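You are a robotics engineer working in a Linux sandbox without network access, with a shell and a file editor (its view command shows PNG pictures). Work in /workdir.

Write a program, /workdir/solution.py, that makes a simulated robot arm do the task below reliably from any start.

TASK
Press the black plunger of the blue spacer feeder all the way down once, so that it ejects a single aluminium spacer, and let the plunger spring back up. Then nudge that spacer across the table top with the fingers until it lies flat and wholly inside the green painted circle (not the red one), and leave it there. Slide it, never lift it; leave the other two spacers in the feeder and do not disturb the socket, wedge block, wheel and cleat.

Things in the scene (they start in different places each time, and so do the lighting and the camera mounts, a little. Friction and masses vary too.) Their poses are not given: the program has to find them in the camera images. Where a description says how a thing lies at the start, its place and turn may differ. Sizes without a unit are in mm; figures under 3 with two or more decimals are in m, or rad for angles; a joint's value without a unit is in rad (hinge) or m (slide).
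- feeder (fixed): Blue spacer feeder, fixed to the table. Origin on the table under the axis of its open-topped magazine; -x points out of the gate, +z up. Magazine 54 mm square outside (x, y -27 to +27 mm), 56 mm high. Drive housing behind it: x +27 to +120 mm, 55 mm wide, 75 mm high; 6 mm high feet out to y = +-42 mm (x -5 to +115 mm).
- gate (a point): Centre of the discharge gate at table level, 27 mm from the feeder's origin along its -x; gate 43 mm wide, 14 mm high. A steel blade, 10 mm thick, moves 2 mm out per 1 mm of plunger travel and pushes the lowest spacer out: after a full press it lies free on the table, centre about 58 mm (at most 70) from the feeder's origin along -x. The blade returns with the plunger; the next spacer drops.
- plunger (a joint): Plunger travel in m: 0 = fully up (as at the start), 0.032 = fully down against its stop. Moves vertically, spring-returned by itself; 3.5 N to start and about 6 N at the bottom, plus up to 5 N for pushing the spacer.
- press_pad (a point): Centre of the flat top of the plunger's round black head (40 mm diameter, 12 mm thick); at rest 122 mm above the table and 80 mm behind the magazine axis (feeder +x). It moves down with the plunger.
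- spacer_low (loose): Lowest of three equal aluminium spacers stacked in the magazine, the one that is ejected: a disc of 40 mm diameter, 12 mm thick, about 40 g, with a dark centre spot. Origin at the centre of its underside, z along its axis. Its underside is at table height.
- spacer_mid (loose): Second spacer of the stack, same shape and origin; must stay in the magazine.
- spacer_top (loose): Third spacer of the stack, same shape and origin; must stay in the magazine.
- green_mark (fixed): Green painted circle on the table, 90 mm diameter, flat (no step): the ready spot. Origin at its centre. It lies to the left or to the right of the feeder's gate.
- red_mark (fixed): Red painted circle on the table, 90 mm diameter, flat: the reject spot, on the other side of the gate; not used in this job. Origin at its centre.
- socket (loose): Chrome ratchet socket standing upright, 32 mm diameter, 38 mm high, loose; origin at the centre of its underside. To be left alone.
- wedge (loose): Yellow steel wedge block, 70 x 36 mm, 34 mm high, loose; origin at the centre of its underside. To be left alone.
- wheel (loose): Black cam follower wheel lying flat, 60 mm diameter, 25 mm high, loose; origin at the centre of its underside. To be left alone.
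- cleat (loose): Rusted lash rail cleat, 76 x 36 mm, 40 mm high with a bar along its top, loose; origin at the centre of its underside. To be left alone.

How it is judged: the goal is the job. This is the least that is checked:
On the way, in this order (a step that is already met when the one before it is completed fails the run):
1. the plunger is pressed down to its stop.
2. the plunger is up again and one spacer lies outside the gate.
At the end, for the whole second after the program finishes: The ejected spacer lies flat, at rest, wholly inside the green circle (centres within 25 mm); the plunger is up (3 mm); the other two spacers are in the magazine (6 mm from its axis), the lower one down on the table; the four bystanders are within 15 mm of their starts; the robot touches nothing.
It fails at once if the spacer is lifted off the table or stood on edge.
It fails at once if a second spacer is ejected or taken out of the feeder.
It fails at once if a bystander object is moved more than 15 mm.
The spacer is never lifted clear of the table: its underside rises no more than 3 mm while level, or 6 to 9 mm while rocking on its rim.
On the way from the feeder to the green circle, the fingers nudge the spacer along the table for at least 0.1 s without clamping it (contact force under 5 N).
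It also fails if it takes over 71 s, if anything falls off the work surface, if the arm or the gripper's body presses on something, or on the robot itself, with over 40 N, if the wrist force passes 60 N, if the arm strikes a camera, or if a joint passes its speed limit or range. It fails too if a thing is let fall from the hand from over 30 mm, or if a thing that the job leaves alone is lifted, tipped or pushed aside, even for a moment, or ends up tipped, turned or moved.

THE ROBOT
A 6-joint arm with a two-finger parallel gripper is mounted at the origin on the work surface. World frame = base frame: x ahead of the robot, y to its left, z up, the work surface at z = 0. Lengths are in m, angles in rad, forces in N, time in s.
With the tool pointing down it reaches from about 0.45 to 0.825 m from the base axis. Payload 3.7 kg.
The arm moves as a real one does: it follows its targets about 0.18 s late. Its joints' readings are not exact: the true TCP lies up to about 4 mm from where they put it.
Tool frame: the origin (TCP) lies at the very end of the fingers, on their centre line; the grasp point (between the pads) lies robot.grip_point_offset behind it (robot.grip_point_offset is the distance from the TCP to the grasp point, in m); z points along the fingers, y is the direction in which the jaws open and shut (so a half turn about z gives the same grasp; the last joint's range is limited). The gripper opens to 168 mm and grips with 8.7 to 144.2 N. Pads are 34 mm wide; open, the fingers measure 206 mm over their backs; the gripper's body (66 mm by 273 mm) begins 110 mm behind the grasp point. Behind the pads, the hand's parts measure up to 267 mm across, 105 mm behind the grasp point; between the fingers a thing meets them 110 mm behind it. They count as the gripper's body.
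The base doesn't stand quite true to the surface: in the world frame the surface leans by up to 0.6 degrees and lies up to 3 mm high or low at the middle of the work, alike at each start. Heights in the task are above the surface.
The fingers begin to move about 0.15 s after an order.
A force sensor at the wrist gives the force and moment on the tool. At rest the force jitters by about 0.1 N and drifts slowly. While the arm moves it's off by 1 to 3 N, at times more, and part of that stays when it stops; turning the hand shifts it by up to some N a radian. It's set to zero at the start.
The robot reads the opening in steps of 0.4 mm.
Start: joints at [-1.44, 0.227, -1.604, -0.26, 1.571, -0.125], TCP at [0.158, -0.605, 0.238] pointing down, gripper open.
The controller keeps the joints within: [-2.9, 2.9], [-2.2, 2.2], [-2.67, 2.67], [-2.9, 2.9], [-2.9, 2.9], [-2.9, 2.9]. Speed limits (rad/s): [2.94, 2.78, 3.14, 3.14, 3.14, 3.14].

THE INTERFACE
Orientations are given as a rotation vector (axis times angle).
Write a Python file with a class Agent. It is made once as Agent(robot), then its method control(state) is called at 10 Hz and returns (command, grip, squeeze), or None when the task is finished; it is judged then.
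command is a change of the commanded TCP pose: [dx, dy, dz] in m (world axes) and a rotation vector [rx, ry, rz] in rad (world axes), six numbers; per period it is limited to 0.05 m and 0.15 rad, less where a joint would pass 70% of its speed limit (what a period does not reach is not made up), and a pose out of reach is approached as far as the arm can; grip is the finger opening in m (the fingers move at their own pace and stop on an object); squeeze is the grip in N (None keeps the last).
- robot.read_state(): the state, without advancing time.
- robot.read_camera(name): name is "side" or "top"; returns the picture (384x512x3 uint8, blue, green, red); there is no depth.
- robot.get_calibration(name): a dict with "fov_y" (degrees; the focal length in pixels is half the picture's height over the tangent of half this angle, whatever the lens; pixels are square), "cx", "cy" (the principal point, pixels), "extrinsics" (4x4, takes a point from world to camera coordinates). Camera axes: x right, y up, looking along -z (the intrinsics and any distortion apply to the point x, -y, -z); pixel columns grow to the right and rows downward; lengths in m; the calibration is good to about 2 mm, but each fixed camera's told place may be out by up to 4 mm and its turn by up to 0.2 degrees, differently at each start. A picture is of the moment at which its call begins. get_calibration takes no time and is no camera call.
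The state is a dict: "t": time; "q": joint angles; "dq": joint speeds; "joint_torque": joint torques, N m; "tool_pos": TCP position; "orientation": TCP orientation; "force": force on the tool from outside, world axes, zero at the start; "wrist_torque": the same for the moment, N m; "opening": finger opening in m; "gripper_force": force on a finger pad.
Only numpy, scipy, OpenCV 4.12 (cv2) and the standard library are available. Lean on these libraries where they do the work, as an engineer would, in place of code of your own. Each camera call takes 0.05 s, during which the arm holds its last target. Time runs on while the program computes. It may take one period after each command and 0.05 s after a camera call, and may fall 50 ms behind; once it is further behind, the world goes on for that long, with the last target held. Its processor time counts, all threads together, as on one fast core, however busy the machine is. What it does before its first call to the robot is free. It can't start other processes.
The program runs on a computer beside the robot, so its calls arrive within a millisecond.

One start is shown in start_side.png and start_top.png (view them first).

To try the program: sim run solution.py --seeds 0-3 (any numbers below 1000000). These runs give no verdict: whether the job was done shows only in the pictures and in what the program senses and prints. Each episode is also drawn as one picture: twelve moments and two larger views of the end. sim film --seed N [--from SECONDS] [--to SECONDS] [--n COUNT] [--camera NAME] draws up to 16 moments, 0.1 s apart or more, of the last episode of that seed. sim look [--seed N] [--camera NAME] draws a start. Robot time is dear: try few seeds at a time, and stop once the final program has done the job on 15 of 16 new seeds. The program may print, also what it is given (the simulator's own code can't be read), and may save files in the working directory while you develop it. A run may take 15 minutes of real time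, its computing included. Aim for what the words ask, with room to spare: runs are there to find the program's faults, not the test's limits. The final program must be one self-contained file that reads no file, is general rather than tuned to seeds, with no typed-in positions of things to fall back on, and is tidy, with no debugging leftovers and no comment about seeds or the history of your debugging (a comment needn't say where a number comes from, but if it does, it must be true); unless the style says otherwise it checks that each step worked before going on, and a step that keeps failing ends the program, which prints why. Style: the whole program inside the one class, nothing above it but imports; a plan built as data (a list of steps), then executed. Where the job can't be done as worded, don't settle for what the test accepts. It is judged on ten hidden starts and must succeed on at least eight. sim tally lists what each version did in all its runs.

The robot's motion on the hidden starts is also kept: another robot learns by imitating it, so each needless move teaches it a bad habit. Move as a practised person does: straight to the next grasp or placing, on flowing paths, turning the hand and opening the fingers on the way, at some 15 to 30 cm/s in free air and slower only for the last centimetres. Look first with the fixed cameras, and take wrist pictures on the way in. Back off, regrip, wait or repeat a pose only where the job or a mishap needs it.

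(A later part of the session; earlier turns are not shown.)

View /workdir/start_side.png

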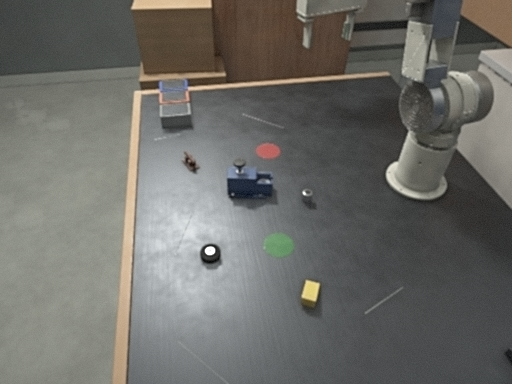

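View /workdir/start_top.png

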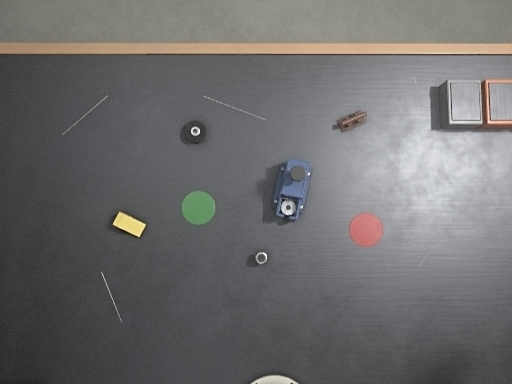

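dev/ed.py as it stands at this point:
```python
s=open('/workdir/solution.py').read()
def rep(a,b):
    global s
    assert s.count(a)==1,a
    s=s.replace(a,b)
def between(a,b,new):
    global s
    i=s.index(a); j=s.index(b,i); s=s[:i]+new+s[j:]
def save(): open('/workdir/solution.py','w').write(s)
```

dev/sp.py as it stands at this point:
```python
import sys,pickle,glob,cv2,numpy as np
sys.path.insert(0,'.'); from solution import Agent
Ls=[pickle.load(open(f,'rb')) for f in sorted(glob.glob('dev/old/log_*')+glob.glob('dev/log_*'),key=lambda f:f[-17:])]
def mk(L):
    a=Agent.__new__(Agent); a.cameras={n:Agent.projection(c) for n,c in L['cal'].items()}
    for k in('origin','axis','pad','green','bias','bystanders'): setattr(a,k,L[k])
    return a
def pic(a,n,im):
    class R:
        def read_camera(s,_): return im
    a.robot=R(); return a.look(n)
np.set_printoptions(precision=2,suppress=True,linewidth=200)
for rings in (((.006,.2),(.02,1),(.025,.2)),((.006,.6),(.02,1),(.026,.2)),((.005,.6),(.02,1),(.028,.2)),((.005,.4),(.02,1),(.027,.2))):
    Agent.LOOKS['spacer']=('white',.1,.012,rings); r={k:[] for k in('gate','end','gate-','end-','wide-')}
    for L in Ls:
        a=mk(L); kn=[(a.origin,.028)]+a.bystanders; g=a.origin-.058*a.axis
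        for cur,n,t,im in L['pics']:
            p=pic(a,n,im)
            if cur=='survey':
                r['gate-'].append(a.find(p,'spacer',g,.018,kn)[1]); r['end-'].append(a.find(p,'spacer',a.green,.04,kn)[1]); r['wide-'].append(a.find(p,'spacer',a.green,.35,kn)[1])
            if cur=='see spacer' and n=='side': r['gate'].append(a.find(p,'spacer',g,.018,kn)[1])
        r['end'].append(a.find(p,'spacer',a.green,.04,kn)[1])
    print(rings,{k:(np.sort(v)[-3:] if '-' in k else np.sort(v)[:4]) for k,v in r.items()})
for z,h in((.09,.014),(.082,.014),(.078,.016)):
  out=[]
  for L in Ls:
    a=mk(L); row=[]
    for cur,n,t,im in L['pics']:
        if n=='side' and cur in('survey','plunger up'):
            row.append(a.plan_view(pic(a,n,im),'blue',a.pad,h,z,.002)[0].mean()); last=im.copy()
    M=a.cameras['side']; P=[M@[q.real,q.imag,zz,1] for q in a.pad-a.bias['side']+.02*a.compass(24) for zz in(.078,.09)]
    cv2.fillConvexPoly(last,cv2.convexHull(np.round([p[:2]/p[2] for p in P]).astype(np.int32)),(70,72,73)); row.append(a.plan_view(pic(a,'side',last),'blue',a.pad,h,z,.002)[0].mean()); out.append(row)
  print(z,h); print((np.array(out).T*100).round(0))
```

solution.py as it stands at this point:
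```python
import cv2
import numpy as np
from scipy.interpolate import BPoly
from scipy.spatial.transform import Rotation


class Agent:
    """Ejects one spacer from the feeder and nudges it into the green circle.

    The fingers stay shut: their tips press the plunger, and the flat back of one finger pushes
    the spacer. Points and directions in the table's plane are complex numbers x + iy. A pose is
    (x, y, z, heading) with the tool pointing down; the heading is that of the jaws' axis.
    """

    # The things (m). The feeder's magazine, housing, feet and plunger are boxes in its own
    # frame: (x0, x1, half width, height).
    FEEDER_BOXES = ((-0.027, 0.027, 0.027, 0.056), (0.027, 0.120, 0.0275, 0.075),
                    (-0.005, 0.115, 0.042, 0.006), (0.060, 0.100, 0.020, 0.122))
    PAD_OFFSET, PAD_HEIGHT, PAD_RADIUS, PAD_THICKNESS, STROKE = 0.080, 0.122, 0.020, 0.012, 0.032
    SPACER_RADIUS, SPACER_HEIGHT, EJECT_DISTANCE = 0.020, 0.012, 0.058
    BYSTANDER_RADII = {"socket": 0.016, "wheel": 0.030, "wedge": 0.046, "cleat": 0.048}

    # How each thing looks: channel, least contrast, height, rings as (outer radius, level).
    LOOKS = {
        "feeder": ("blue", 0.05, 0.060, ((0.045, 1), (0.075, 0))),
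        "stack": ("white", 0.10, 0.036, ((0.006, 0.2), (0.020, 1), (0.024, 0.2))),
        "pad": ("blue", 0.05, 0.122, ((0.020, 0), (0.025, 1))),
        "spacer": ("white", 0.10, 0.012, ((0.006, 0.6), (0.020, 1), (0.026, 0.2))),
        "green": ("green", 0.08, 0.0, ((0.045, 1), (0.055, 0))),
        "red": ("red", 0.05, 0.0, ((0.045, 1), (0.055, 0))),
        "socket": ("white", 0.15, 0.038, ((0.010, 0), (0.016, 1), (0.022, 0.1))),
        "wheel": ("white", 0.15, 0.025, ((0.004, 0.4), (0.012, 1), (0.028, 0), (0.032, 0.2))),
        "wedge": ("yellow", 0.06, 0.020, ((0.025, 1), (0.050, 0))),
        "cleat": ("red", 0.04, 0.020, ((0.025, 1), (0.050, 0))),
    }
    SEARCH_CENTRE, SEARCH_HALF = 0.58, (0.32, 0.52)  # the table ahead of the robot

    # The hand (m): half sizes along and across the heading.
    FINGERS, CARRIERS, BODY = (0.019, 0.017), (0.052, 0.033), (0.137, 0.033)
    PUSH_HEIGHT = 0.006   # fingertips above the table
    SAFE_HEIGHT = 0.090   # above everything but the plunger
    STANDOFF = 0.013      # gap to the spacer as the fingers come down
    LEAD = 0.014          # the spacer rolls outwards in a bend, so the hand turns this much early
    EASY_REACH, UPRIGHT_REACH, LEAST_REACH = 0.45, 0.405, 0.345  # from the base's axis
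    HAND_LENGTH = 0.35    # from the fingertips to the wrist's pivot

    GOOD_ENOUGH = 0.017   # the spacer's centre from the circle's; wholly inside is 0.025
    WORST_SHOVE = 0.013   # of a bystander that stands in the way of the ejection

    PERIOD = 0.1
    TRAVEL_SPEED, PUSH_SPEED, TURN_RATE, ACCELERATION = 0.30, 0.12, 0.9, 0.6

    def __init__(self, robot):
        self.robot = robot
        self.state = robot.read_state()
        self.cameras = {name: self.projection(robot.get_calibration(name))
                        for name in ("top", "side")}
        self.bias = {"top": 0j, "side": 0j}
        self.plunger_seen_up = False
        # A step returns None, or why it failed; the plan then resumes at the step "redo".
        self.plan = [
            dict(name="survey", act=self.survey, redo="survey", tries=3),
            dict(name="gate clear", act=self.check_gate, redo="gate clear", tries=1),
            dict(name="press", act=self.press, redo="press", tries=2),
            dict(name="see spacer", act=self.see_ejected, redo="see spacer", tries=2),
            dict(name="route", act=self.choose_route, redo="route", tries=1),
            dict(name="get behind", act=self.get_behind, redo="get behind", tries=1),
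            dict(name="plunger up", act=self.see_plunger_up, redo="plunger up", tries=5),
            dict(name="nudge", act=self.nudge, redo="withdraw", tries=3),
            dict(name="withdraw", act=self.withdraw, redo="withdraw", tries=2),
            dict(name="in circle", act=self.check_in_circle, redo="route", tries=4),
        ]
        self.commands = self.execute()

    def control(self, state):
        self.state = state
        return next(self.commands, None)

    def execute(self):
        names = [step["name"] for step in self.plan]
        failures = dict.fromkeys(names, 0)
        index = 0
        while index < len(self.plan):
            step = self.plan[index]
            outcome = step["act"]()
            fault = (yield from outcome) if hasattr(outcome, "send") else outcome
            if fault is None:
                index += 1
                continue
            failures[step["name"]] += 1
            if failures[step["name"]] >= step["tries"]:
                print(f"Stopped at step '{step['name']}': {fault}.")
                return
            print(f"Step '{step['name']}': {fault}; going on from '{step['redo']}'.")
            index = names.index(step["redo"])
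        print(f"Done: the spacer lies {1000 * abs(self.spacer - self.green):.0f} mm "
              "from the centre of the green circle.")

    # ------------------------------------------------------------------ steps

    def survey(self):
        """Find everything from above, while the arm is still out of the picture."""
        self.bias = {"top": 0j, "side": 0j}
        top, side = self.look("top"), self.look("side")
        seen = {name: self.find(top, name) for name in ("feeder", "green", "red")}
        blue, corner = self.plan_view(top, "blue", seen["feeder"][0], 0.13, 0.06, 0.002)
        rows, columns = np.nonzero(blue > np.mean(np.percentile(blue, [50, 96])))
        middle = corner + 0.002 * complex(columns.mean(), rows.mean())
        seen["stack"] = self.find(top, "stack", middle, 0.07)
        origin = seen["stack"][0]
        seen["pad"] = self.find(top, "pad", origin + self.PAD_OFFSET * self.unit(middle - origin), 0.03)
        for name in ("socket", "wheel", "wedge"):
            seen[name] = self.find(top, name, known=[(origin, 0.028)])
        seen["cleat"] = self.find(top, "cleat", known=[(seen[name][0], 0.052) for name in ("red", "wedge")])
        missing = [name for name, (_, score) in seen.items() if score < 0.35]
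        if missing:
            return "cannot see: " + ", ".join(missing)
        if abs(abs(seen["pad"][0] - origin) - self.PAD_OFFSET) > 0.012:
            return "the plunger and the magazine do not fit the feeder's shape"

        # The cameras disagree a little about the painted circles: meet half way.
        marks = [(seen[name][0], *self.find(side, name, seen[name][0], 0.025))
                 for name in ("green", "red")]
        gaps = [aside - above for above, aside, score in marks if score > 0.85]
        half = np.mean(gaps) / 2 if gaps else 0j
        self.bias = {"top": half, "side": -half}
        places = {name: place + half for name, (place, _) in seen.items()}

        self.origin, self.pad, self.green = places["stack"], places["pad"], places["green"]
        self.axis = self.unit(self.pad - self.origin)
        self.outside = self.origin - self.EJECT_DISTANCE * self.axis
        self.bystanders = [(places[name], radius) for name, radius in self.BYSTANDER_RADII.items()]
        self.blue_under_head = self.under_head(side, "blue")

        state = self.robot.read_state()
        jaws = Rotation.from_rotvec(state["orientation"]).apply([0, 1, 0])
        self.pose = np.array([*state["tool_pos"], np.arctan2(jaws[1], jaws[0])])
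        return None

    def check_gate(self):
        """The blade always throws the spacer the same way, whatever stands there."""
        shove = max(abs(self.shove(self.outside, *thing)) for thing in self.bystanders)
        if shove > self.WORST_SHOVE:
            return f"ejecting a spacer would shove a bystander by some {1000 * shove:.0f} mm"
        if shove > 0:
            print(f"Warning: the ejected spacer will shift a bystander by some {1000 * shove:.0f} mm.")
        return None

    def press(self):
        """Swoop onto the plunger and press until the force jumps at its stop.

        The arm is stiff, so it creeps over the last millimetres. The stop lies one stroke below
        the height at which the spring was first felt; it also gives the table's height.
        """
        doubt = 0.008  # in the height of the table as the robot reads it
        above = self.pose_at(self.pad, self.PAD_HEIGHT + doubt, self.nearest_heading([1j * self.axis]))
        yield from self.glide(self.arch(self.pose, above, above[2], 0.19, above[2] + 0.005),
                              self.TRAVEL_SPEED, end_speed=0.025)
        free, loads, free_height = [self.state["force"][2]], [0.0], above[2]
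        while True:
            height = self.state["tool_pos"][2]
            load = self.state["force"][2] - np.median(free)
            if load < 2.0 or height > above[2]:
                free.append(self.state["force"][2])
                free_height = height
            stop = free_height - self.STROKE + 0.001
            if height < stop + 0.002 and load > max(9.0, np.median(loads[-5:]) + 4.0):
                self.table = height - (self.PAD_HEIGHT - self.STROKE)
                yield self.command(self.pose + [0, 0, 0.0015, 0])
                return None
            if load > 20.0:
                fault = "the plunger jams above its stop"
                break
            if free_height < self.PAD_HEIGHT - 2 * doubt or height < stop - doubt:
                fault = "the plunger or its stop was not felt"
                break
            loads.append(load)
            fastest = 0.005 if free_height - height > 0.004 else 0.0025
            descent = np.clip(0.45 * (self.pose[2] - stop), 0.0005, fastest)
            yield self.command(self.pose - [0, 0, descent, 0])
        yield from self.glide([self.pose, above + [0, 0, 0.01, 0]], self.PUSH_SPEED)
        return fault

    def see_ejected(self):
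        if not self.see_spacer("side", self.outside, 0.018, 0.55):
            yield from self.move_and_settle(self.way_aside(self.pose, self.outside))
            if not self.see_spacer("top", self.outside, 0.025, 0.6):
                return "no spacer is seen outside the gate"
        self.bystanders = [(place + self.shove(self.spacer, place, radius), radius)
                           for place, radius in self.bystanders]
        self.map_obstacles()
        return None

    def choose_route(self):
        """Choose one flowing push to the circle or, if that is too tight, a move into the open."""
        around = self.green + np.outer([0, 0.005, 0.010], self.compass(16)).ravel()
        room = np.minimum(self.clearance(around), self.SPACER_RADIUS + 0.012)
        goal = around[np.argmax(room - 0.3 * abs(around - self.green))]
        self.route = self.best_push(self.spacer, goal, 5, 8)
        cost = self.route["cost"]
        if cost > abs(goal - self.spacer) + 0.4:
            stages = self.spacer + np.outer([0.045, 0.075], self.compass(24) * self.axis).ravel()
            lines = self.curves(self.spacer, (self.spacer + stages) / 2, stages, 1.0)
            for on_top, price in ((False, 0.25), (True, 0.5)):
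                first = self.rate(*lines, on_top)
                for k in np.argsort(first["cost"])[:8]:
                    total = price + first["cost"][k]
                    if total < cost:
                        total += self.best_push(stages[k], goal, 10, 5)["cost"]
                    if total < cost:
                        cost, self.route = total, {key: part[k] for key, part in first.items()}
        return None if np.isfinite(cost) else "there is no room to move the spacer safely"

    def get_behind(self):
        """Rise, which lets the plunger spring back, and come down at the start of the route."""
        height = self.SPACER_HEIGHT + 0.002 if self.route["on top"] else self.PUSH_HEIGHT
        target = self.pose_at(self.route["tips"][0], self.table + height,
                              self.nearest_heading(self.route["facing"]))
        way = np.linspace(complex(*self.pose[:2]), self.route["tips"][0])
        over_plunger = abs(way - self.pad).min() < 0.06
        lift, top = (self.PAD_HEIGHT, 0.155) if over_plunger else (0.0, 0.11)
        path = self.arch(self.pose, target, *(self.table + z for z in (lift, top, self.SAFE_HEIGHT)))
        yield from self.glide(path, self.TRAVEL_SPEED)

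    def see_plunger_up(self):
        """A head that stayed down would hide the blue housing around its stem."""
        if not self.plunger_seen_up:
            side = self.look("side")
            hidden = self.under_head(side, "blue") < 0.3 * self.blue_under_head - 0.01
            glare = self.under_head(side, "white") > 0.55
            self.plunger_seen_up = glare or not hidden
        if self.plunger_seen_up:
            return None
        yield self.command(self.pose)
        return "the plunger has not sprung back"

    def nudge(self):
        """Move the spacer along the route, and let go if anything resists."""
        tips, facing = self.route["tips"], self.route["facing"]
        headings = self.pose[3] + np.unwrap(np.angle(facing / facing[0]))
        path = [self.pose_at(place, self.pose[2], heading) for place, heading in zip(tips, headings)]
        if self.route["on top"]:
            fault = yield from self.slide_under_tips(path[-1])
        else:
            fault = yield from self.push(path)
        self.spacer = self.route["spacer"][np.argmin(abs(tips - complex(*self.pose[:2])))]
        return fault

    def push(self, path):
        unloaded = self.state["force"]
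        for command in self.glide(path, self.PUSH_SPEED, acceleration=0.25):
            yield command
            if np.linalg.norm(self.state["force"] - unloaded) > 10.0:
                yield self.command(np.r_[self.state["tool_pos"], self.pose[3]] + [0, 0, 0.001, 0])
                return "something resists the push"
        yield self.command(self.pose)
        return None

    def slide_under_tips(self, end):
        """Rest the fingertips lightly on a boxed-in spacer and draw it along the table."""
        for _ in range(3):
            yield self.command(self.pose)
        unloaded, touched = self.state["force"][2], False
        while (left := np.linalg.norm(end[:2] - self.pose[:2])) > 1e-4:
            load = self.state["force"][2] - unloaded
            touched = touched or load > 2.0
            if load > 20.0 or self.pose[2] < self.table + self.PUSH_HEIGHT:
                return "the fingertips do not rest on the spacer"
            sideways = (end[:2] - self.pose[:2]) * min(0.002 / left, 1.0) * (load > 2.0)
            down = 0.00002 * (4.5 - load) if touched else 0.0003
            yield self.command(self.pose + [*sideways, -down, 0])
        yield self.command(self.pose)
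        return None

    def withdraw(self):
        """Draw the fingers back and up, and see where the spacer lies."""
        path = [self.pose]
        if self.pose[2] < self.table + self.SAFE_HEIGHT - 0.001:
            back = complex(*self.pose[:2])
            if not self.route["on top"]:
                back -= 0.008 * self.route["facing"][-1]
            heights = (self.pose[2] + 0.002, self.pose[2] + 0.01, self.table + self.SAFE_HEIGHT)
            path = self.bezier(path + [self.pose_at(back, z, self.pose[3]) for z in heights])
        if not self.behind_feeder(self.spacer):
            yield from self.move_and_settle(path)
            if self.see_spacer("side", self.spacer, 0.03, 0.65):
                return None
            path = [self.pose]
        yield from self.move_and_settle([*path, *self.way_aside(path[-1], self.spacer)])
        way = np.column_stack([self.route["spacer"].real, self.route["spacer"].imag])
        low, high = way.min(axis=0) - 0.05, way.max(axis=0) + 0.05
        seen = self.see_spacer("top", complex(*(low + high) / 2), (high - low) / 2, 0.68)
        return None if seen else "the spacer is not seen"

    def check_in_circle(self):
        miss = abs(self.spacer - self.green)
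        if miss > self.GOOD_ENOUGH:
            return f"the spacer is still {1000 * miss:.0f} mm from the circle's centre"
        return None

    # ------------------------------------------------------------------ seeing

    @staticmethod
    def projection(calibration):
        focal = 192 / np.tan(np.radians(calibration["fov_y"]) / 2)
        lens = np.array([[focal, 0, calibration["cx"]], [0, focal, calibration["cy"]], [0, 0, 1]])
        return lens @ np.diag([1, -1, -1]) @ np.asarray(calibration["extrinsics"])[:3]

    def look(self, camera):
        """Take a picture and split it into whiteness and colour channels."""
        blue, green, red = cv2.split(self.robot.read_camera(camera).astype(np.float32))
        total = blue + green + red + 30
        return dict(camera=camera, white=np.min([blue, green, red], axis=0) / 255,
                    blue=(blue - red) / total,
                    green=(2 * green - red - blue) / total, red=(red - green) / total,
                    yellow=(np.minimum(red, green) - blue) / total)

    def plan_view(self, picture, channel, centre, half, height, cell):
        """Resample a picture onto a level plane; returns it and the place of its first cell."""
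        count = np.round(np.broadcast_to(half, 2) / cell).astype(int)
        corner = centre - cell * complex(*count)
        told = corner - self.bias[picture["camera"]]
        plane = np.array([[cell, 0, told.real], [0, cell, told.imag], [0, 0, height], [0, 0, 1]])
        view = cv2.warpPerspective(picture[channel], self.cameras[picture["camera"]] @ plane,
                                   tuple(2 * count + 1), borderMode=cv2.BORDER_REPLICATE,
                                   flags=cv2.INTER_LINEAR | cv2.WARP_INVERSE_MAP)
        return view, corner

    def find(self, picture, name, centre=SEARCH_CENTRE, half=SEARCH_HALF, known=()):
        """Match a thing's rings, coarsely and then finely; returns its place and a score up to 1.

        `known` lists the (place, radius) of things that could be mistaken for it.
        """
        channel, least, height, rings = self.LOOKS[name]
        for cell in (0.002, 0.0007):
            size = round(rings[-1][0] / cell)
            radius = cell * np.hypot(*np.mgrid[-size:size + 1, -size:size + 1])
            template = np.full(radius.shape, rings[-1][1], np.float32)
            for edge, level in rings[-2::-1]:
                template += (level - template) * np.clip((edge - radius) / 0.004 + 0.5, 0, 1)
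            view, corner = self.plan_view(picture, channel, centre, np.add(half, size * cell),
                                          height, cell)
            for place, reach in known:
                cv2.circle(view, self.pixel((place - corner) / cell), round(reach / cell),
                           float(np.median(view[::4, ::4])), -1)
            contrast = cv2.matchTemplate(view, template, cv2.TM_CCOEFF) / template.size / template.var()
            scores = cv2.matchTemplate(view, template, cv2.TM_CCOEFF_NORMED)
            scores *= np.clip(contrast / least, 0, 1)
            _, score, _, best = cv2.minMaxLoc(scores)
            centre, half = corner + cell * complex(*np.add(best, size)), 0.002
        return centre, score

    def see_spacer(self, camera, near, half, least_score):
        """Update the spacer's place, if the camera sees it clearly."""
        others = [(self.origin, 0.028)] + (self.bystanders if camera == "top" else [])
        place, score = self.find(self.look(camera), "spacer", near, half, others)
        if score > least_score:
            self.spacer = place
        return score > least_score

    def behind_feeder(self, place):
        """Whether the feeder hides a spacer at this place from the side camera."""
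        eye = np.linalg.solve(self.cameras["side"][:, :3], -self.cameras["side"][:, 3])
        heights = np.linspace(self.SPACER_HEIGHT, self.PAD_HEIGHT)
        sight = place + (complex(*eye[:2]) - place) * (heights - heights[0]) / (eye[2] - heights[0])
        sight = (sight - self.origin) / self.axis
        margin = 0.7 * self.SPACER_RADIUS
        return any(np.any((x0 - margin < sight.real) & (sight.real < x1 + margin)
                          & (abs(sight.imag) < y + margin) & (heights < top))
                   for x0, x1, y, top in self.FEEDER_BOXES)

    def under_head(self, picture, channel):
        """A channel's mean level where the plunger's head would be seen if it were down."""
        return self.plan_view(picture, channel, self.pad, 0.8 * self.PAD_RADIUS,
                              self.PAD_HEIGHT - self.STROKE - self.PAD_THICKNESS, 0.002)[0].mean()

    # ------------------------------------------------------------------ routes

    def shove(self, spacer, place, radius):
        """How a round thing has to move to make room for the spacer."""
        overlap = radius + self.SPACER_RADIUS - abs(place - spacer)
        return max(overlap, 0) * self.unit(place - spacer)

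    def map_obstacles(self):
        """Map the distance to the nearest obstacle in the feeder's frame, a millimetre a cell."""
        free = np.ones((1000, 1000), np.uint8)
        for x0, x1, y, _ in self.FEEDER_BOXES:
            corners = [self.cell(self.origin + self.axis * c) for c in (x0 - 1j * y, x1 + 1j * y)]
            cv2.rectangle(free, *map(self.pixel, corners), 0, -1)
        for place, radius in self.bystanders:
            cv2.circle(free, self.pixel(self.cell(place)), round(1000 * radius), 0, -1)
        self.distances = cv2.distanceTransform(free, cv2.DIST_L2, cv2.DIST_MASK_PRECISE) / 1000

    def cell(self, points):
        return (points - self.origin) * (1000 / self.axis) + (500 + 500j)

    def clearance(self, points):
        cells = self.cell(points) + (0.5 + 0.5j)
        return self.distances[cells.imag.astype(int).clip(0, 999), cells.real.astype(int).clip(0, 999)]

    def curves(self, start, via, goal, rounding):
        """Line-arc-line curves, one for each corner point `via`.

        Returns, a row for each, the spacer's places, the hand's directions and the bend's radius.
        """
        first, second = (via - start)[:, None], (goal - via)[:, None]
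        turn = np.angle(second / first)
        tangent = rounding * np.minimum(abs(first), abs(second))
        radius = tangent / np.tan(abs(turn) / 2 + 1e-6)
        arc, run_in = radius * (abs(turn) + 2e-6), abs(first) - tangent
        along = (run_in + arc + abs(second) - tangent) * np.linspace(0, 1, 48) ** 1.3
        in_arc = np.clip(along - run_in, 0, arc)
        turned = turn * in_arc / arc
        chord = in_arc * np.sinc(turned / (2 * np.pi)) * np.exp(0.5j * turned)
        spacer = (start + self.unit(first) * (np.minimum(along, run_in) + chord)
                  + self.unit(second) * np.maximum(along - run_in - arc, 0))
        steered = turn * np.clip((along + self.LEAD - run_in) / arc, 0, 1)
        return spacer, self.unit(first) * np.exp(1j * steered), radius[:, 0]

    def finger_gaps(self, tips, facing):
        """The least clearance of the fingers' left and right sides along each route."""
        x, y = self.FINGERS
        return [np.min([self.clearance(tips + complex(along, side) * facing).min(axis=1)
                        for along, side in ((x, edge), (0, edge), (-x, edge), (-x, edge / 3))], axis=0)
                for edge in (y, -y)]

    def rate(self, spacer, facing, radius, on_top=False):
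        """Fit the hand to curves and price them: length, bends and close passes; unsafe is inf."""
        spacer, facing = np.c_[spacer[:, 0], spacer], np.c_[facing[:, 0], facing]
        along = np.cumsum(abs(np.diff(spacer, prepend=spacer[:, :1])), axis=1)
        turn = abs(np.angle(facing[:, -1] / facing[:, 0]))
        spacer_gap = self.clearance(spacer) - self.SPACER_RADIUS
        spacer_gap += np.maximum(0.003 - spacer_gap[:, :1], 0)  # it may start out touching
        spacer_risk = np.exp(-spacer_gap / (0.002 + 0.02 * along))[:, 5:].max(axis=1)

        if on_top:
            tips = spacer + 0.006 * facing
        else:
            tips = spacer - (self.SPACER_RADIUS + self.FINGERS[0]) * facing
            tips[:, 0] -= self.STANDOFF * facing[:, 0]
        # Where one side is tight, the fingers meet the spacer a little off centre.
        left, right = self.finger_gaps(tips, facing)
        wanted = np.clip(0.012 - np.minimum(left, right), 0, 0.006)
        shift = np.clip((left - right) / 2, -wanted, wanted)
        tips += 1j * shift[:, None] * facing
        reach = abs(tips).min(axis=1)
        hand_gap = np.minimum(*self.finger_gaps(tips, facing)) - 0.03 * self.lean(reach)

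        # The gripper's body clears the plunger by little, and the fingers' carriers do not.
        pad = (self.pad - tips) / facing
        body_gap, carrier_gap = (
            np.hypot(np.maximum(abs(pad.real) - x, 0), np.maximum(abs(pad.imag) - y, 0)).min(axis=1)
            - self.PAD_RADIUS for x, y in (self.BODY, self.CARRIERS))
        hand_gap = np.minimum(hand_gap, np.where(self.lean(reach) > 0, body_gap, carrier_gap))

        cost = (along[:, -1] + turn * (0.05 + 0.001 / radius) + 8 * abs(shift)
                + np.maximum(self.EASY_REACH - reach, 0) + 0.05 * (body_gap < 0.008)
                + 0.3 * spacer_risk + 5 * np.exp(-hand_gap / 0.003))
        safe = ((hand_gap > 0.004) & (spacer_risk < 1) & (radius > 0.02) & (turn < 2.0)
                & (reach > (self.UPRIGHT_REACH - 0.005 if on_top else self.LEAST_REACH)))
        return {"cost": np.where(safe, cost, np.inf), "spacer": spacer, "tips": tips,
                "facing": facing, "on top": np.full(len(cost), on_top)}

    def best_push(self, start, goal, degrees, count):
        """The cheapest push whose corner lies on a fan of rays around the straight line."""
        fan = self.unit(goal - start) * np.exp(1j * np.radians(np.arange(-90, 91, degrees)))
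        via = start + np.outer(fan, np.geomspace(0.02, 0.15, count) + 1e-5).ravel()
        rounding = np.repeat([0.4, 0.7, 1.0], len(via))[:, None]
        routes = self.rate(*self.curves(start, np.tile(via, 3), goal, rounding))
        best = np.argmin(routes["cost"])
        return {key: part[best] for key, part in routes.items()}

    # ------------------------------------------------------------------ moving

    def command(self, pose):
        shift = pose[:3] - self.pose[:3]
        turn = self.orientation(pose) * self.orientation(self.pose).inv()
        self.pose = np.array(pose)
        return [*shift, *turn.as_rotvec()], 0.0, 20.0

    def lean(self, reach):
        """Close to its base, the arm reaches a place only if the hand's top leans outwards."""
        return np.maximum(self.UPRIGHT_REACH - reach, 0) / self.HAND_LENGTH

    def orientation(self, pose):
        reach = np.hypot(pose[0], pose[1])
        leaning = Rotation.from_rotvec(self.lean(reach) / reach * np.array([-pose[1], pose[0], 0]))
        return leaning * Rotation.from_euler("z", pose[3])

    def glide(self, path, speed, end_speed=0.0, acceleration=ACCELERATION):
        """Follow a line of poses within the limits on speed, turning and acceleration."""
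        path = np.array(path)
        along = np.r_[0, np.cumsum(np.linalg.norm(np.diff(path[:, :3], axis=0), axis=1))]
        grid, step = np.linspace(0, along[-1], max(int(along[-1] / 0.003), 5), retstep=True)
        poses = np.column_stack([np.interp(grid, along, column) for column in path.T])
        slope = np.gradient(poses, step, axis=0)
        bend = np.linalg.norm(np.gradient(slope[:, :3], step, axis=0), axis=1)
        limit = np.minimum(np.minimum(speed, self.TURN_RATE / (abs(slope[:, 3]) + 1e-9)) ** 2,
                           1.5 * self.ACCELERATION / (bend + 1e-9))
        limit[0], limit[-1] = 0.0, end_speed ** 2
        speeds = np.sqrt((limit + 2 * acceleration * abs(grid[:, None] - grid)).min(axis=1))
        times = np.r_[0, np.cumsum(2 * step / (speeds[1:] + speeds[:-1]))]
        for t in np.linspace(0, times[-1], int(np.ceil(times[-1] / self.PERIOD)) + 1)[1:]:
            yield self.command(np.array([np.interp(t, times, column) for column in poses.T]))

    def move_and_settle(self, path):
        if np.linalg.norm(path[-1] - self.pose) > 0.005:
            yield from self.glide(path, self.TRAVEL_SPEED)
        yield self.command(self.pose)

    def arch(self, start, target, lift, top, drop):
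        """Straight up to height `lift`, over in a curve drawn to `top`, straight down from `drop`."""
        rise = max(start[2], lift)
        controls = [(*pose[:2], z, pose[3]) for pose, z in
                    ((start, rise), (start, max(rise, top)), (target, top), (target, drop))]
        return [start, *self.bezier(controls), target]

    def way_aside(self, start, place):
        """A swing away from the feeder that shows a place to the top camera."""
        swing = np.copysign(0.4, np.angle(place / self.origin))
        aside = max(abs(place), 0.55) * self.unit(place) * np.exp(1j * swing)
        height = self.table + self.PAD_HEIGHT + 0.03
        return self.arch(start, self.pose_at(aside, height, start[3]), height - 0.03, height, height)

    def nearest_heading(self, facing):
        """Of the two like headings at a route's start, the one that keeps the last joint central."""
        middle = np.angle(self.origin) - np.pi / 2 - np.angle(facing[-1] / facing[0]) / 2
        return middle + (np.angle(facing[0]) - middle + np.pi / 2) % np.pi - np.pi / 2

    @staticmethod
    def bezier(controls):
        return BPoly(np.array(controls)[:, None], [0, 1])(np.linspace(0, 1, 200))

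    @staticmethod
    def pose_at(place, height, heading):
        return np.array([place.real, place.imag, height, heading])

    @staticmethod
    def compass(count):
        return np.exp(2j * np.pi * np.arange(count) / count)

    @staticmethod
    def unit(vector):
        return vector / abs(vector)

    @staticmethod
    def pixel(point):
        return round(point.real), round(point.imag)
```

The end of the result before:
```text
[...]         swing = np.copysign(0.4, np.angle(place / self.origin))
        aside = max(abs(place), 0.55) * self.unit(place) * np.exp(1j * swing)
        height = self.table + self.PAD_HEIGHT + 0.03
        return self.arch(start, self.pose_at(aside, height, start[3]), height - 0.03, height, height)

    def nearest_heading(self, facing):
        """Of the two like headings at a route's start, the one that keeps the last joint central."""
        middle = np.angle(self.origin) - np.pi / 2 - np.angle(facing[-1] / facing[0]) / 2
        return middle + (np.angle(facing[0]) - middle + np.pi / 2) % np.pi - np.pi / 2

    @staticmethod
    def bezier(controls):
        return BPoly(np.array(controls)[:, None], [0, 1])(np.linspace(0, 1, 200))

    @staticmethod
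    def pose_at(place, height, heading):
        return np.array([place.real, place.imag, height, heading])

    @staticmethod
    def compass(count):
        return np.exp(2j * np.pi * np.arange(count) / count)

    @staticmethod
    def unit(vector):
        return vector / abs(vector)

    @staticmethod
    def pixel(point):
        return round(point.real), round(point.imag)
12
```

```bash
cd /workdir/dev; python3 - <<'E'
from ed import *
rep('redo="press", tries=2),','redo="press", tries=1),  # twice ejects two')
rep('''            if height < stop + 0.002 and load > max(9.0, np.median(loads[-5:]) + 4.0):
''','''            jumped = load > max(9.0, np.median(loads[-5:]) + 4.0)
            if (jumped and height < stop + 0.002) or (load > 16.0 and height < stop + doubt):
''')
rep("self.UPRIGHT_REACH - 0.005 if","self.UPRIGHT_REACH - 0.015 if")
rep('''        seen["pad"] = self.find(top, "pad", origin + self.PAD_OFFSET * self.unit(middle - origin), 0.03)
''','''        rear = origin + self.PAD_OFFSET * self.unit(middle - origin)
        seen["pad"] = self.find(top, "pad", rear, 0.03)
''')
rep('''        seen["cleat"] = self.find(top, "cleat", known=[(seen[name][0], 0.052) for name in ("red", "wedge")])
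''','''        reddish = [(seen[name][0], 0.052) for name in ("red", "wedge")]
        seen["cleat"] = self.find(top, "cleat", known=reddish)
''')
rep('the ejected spacer will shift a bystander by some {1000 * shove:.0f} mm.")','the ejected spacer will shift a bystander by {1000 * shove:.0f} mm.")')
rep('''        above = self.pose_at(self.pad, self.PAD_HEIGHT + doubt, self.nearest_heading([1j * self.axis]))
''','''        heading = self.nearest_heading([1j * self.axis])
        above = self.pose_at(self.pad, self.PAD_HEIGHT + doubt, heading)
''')
rep('''        path = self.arch(self.pose, target, *(self.table + z for z in (lift, top, self.SAFE_HEIGHT)))
        yield from self.glide(path, self.TRAVEL_SPEED)
''','''        heights = self.table + np.array([lift, top, self.SAFE_HEIGHT])
        yield from self.glide(self.arch(self.pose, target, *heights), self.TRAVEL_SPEED)
''')
rep("[self.pose_at(place, self.pose[2], heading) for place, heading in zip(tips, headings)]","[self.pose_at(tip, self.pose[2], heading) for tip, heading in zip(tips, headings)]")
rep('''            contrast = cv2.matchTemplate(view, template, cv2.TM_CCOEFF) / template.size / template.var()
''','''            contrast = cv2.matchTemplate(view, template, cv2.TM_CCOEFF)
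            contrast /= template.size * template.var()
''')
rep('''        return self.distances[cells.imag.astype(int).clip(0, 999), cells.real.astype(int).clip(0, 999)]
''','''        rows, columns = (part.astype(int).clip(0, 999) for part in (cells.imag, cells.real))
        return self.distances[rows, columns]
''')
between("        return [np.min([self.clearance(tips + complex","    def rate(",'''        left = np.array([x + 1j * y, 1j * y, -x + 1j * y, -x + 1j * y / 3])
        return [np.min([self.clearance(tips + point * facing).min(axis=1) for point in side], 0)
                for side in (left, left.conj())]

''')
rep('''        pad = (self.pad - tips) / facing
        body_gap, carrier_gap = (
            np.hypot(np.maximum(abs(pad.real) - x, 0), np.maximum(abs(pad.imag) - y, 0)).min(axis=1)
            - self.PAD_RADIUS for x, y in (self.BODY, self.CARRIERS))
''','''        pad = (self.pad - tips) / facing
        body_gap, carrier_gap = (
            np.hypot((abs(pad.real) - x).clip(0), (abs(pad.imag) - y).clip(0)).min(axis=1)
            - self.PAD_RADIUS for x, y in (self.BODY, self.CARRIERS))
''')
rep("Straight up to height `lift`, over in a curve drawn to `top`, straight down from `drop`.","Straight up to `lift`, over in a curve drawn to `top`, straight down from `drop`.")
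rep("Of the two like headings at a route's start, the one that keeps the last joint central.","Of the two like headings at a route's start, the one that keeps the wrist mid range.")
rep('''    The fingers stay shut: their tips press the plunger, and the flat back of one finger pushes
    the spacer. Points and directions in the table's plane are complex numbers x + iy. A pose is
    (x, y, z, heading) with the tool pointing down; the heading is that of the jaws' axis.
''','''    The fingers stay shut: their tips press the plunger, and the flat back of one finger pushes
    the spacer. A spacer with no room behind it is first slid into the open under the tips.

    Points and directions in the table's plane are complex numbers x + iy. A pose is
    (x, y, z, heading) with the tool pointing down; the heading is that of the jaws' axis.
''')
rep('''        # A step returns None, or why it failed; the plan then resumes at the step "redo".
''','''        # A step returns None, or why it failed; the plan then resumes at the step "redo".
        # Steps that move the arm are generators of commands.
''')
save()
E
cd ..; awk 'length>100{print NR": "$0}' solution.py; python3 dev/off.py 0 60 | grep -c turn
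python3 - <<'E'
import pickle,glob,numpy as np
for f in sorted(glob.glob('dev/old/log_*')+glob.glob('dev/log_*'),key=lambda f:f[-17:]):
    L=pickle.load(open(f,'rb')); g=[]
    for c,t,p,F,q,_ in L['ticks']:
        if c=='nudge':
            d=(L['pad']-complex(*p[:2]))/np.exp(1j*q[3]); g.append((np.hypot(max(abs(d.real)-.137,0),max(abs(d.imag)-.033,0))-.02,np.linalg.norm(F)))
    g=np.array(g)
    if g[:,0].min()<0: print('body over plunger',round(g[:,0].min()*1e3),'max force',g[g[:,0]<0,1].max().round(1))
E
sim run solution.py --seeds 5000-5007
```

```text
532:         return self.arch(start, self.pose_at(aside, height, start[3]), height - 0.03, height, height)
60
body over plunger -15 max force 2.0
body over plunger -19 max force 2.1
seed 5000: ran (11.51 s, 0.06 s of it while the program computed)
  peaks (forces smoothed over 0.04 s; joint_speed as a share of its limit): {'wrist_N': 18.59, 'joint_speed': 0.27}
  printed:
    Done: the spacer lies 3 mm from the centre of the green circle.
seed 5001: ran (13.35 s)
  peaks (forces smoothed over 0.04 s; joint_speed as a share of its limit): {'wrist_N': 27.8, 'joint_speed': 0.36}
  printed:
    Done: the spacer lies 15 mm from the centre of the green circle.
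seed 5002: ran (12.75 s)
  peaks (forces smoothed over 0.04 s; joint_speed as a share of its limit): {'wrist_N': 18.13, 'joint_speed': 0.3}
  printed:
    Done: the spacer lies 6 mm from the centre of the green circle.
seed 5003: ran (11.91 s, 0.06 s of it while the program computed)
  peaks (forces smoothed over 0.04 s; joint_speed as a share of its limit): {'wrist_N': 22.93, 'joint_speed': 0.3}
  printed:
    Done: the spacer lies 4 mm from the centre of the green circle.
seed 5004: ran (12.45 s)
  peaks (forces smoothed over 0.04 s; joint_speed as a share of its limit): {'wrist_N': 26.23, 'joint_speed': 0.32}
  printed:
    Done: the spacer lies 2 mm from the centre of the green circle.
seed 5005: ran (12.1 s, 0.05 s of it while the program computed)
  peaks (forces smoothed over 0.04 s; joint_speed as a share of its limit): {'wrist_N': 19.96, 'joint_speed': 0.33}
  printed:
    Done: the spacer lies 6 mm from the centre of the green circle.
seed 5006: ran (12.75 s)
  peaks (forces smoothed over 0.04 s; joint_speed as a share of its limit): {'wrist_N': 19.19, 'joint_speed': 0.28}
  printed:
    Done: the spacer lies 1 mm from the centre of the green circle.
seed 5007: ran (12.05 s)
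  peaks (forces smoothed over 0.04 s; joint_speed as a share of its limit): {'wrist_N': 19.76, 'joint_speed': 0.32}
  printed:
    Done: the spacer lies 1 mm from the centre of the green circle.
seed 5000 drawn, picture: /workdir/pics/film_40_5000.png
seed 5001 drawn, picture: /workdir/pics/film_40_5001.png
seed 5002 drawn, picture: /workdir/pics/film_40_5002.png
seed 5003 drawn, picture: /workdir/pics/film_40_5003.png
seed 5004 drawn, picture: /workdir/pics/film_40_5004.png
seed 5005 drawn, picture: /workdir/pics/film_40_5005.png
seed 5006 drawn, picture: /workdir/pics/film_40_5006.png
seed 5007 drawn, picture: /workdir/pics/film_40_5007.png
8 run
```

View /workdir/pics/film_40_5001.png

```bash
cd /workdir; sim film --seed 5001 --from 7 --to 11.5 --n 16 --camera side
```

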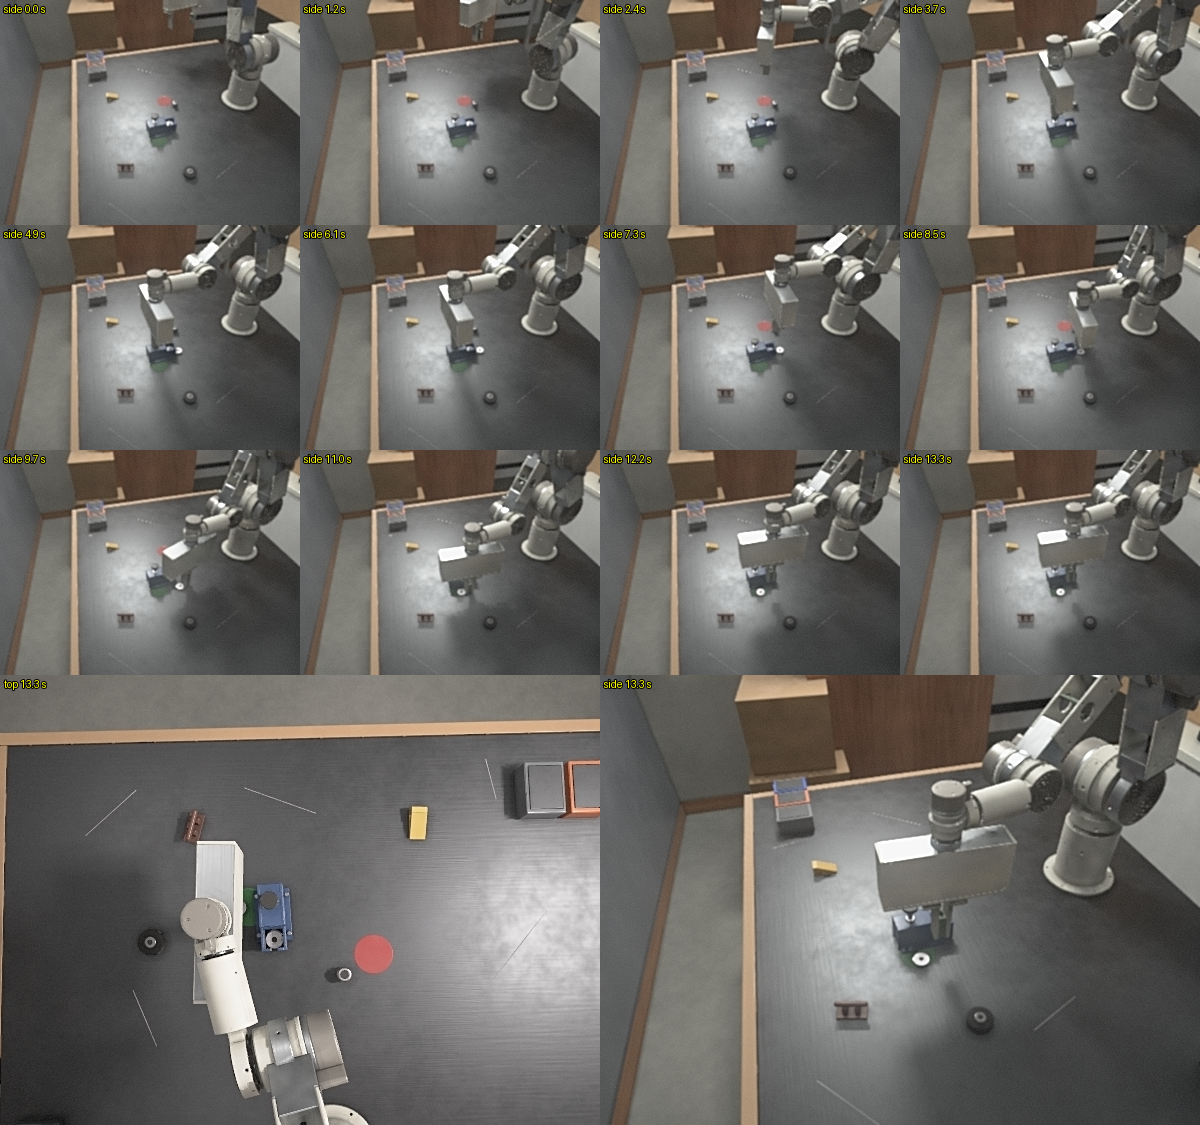

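```text
picture: /workdir/pics/part_3_5001.png
```

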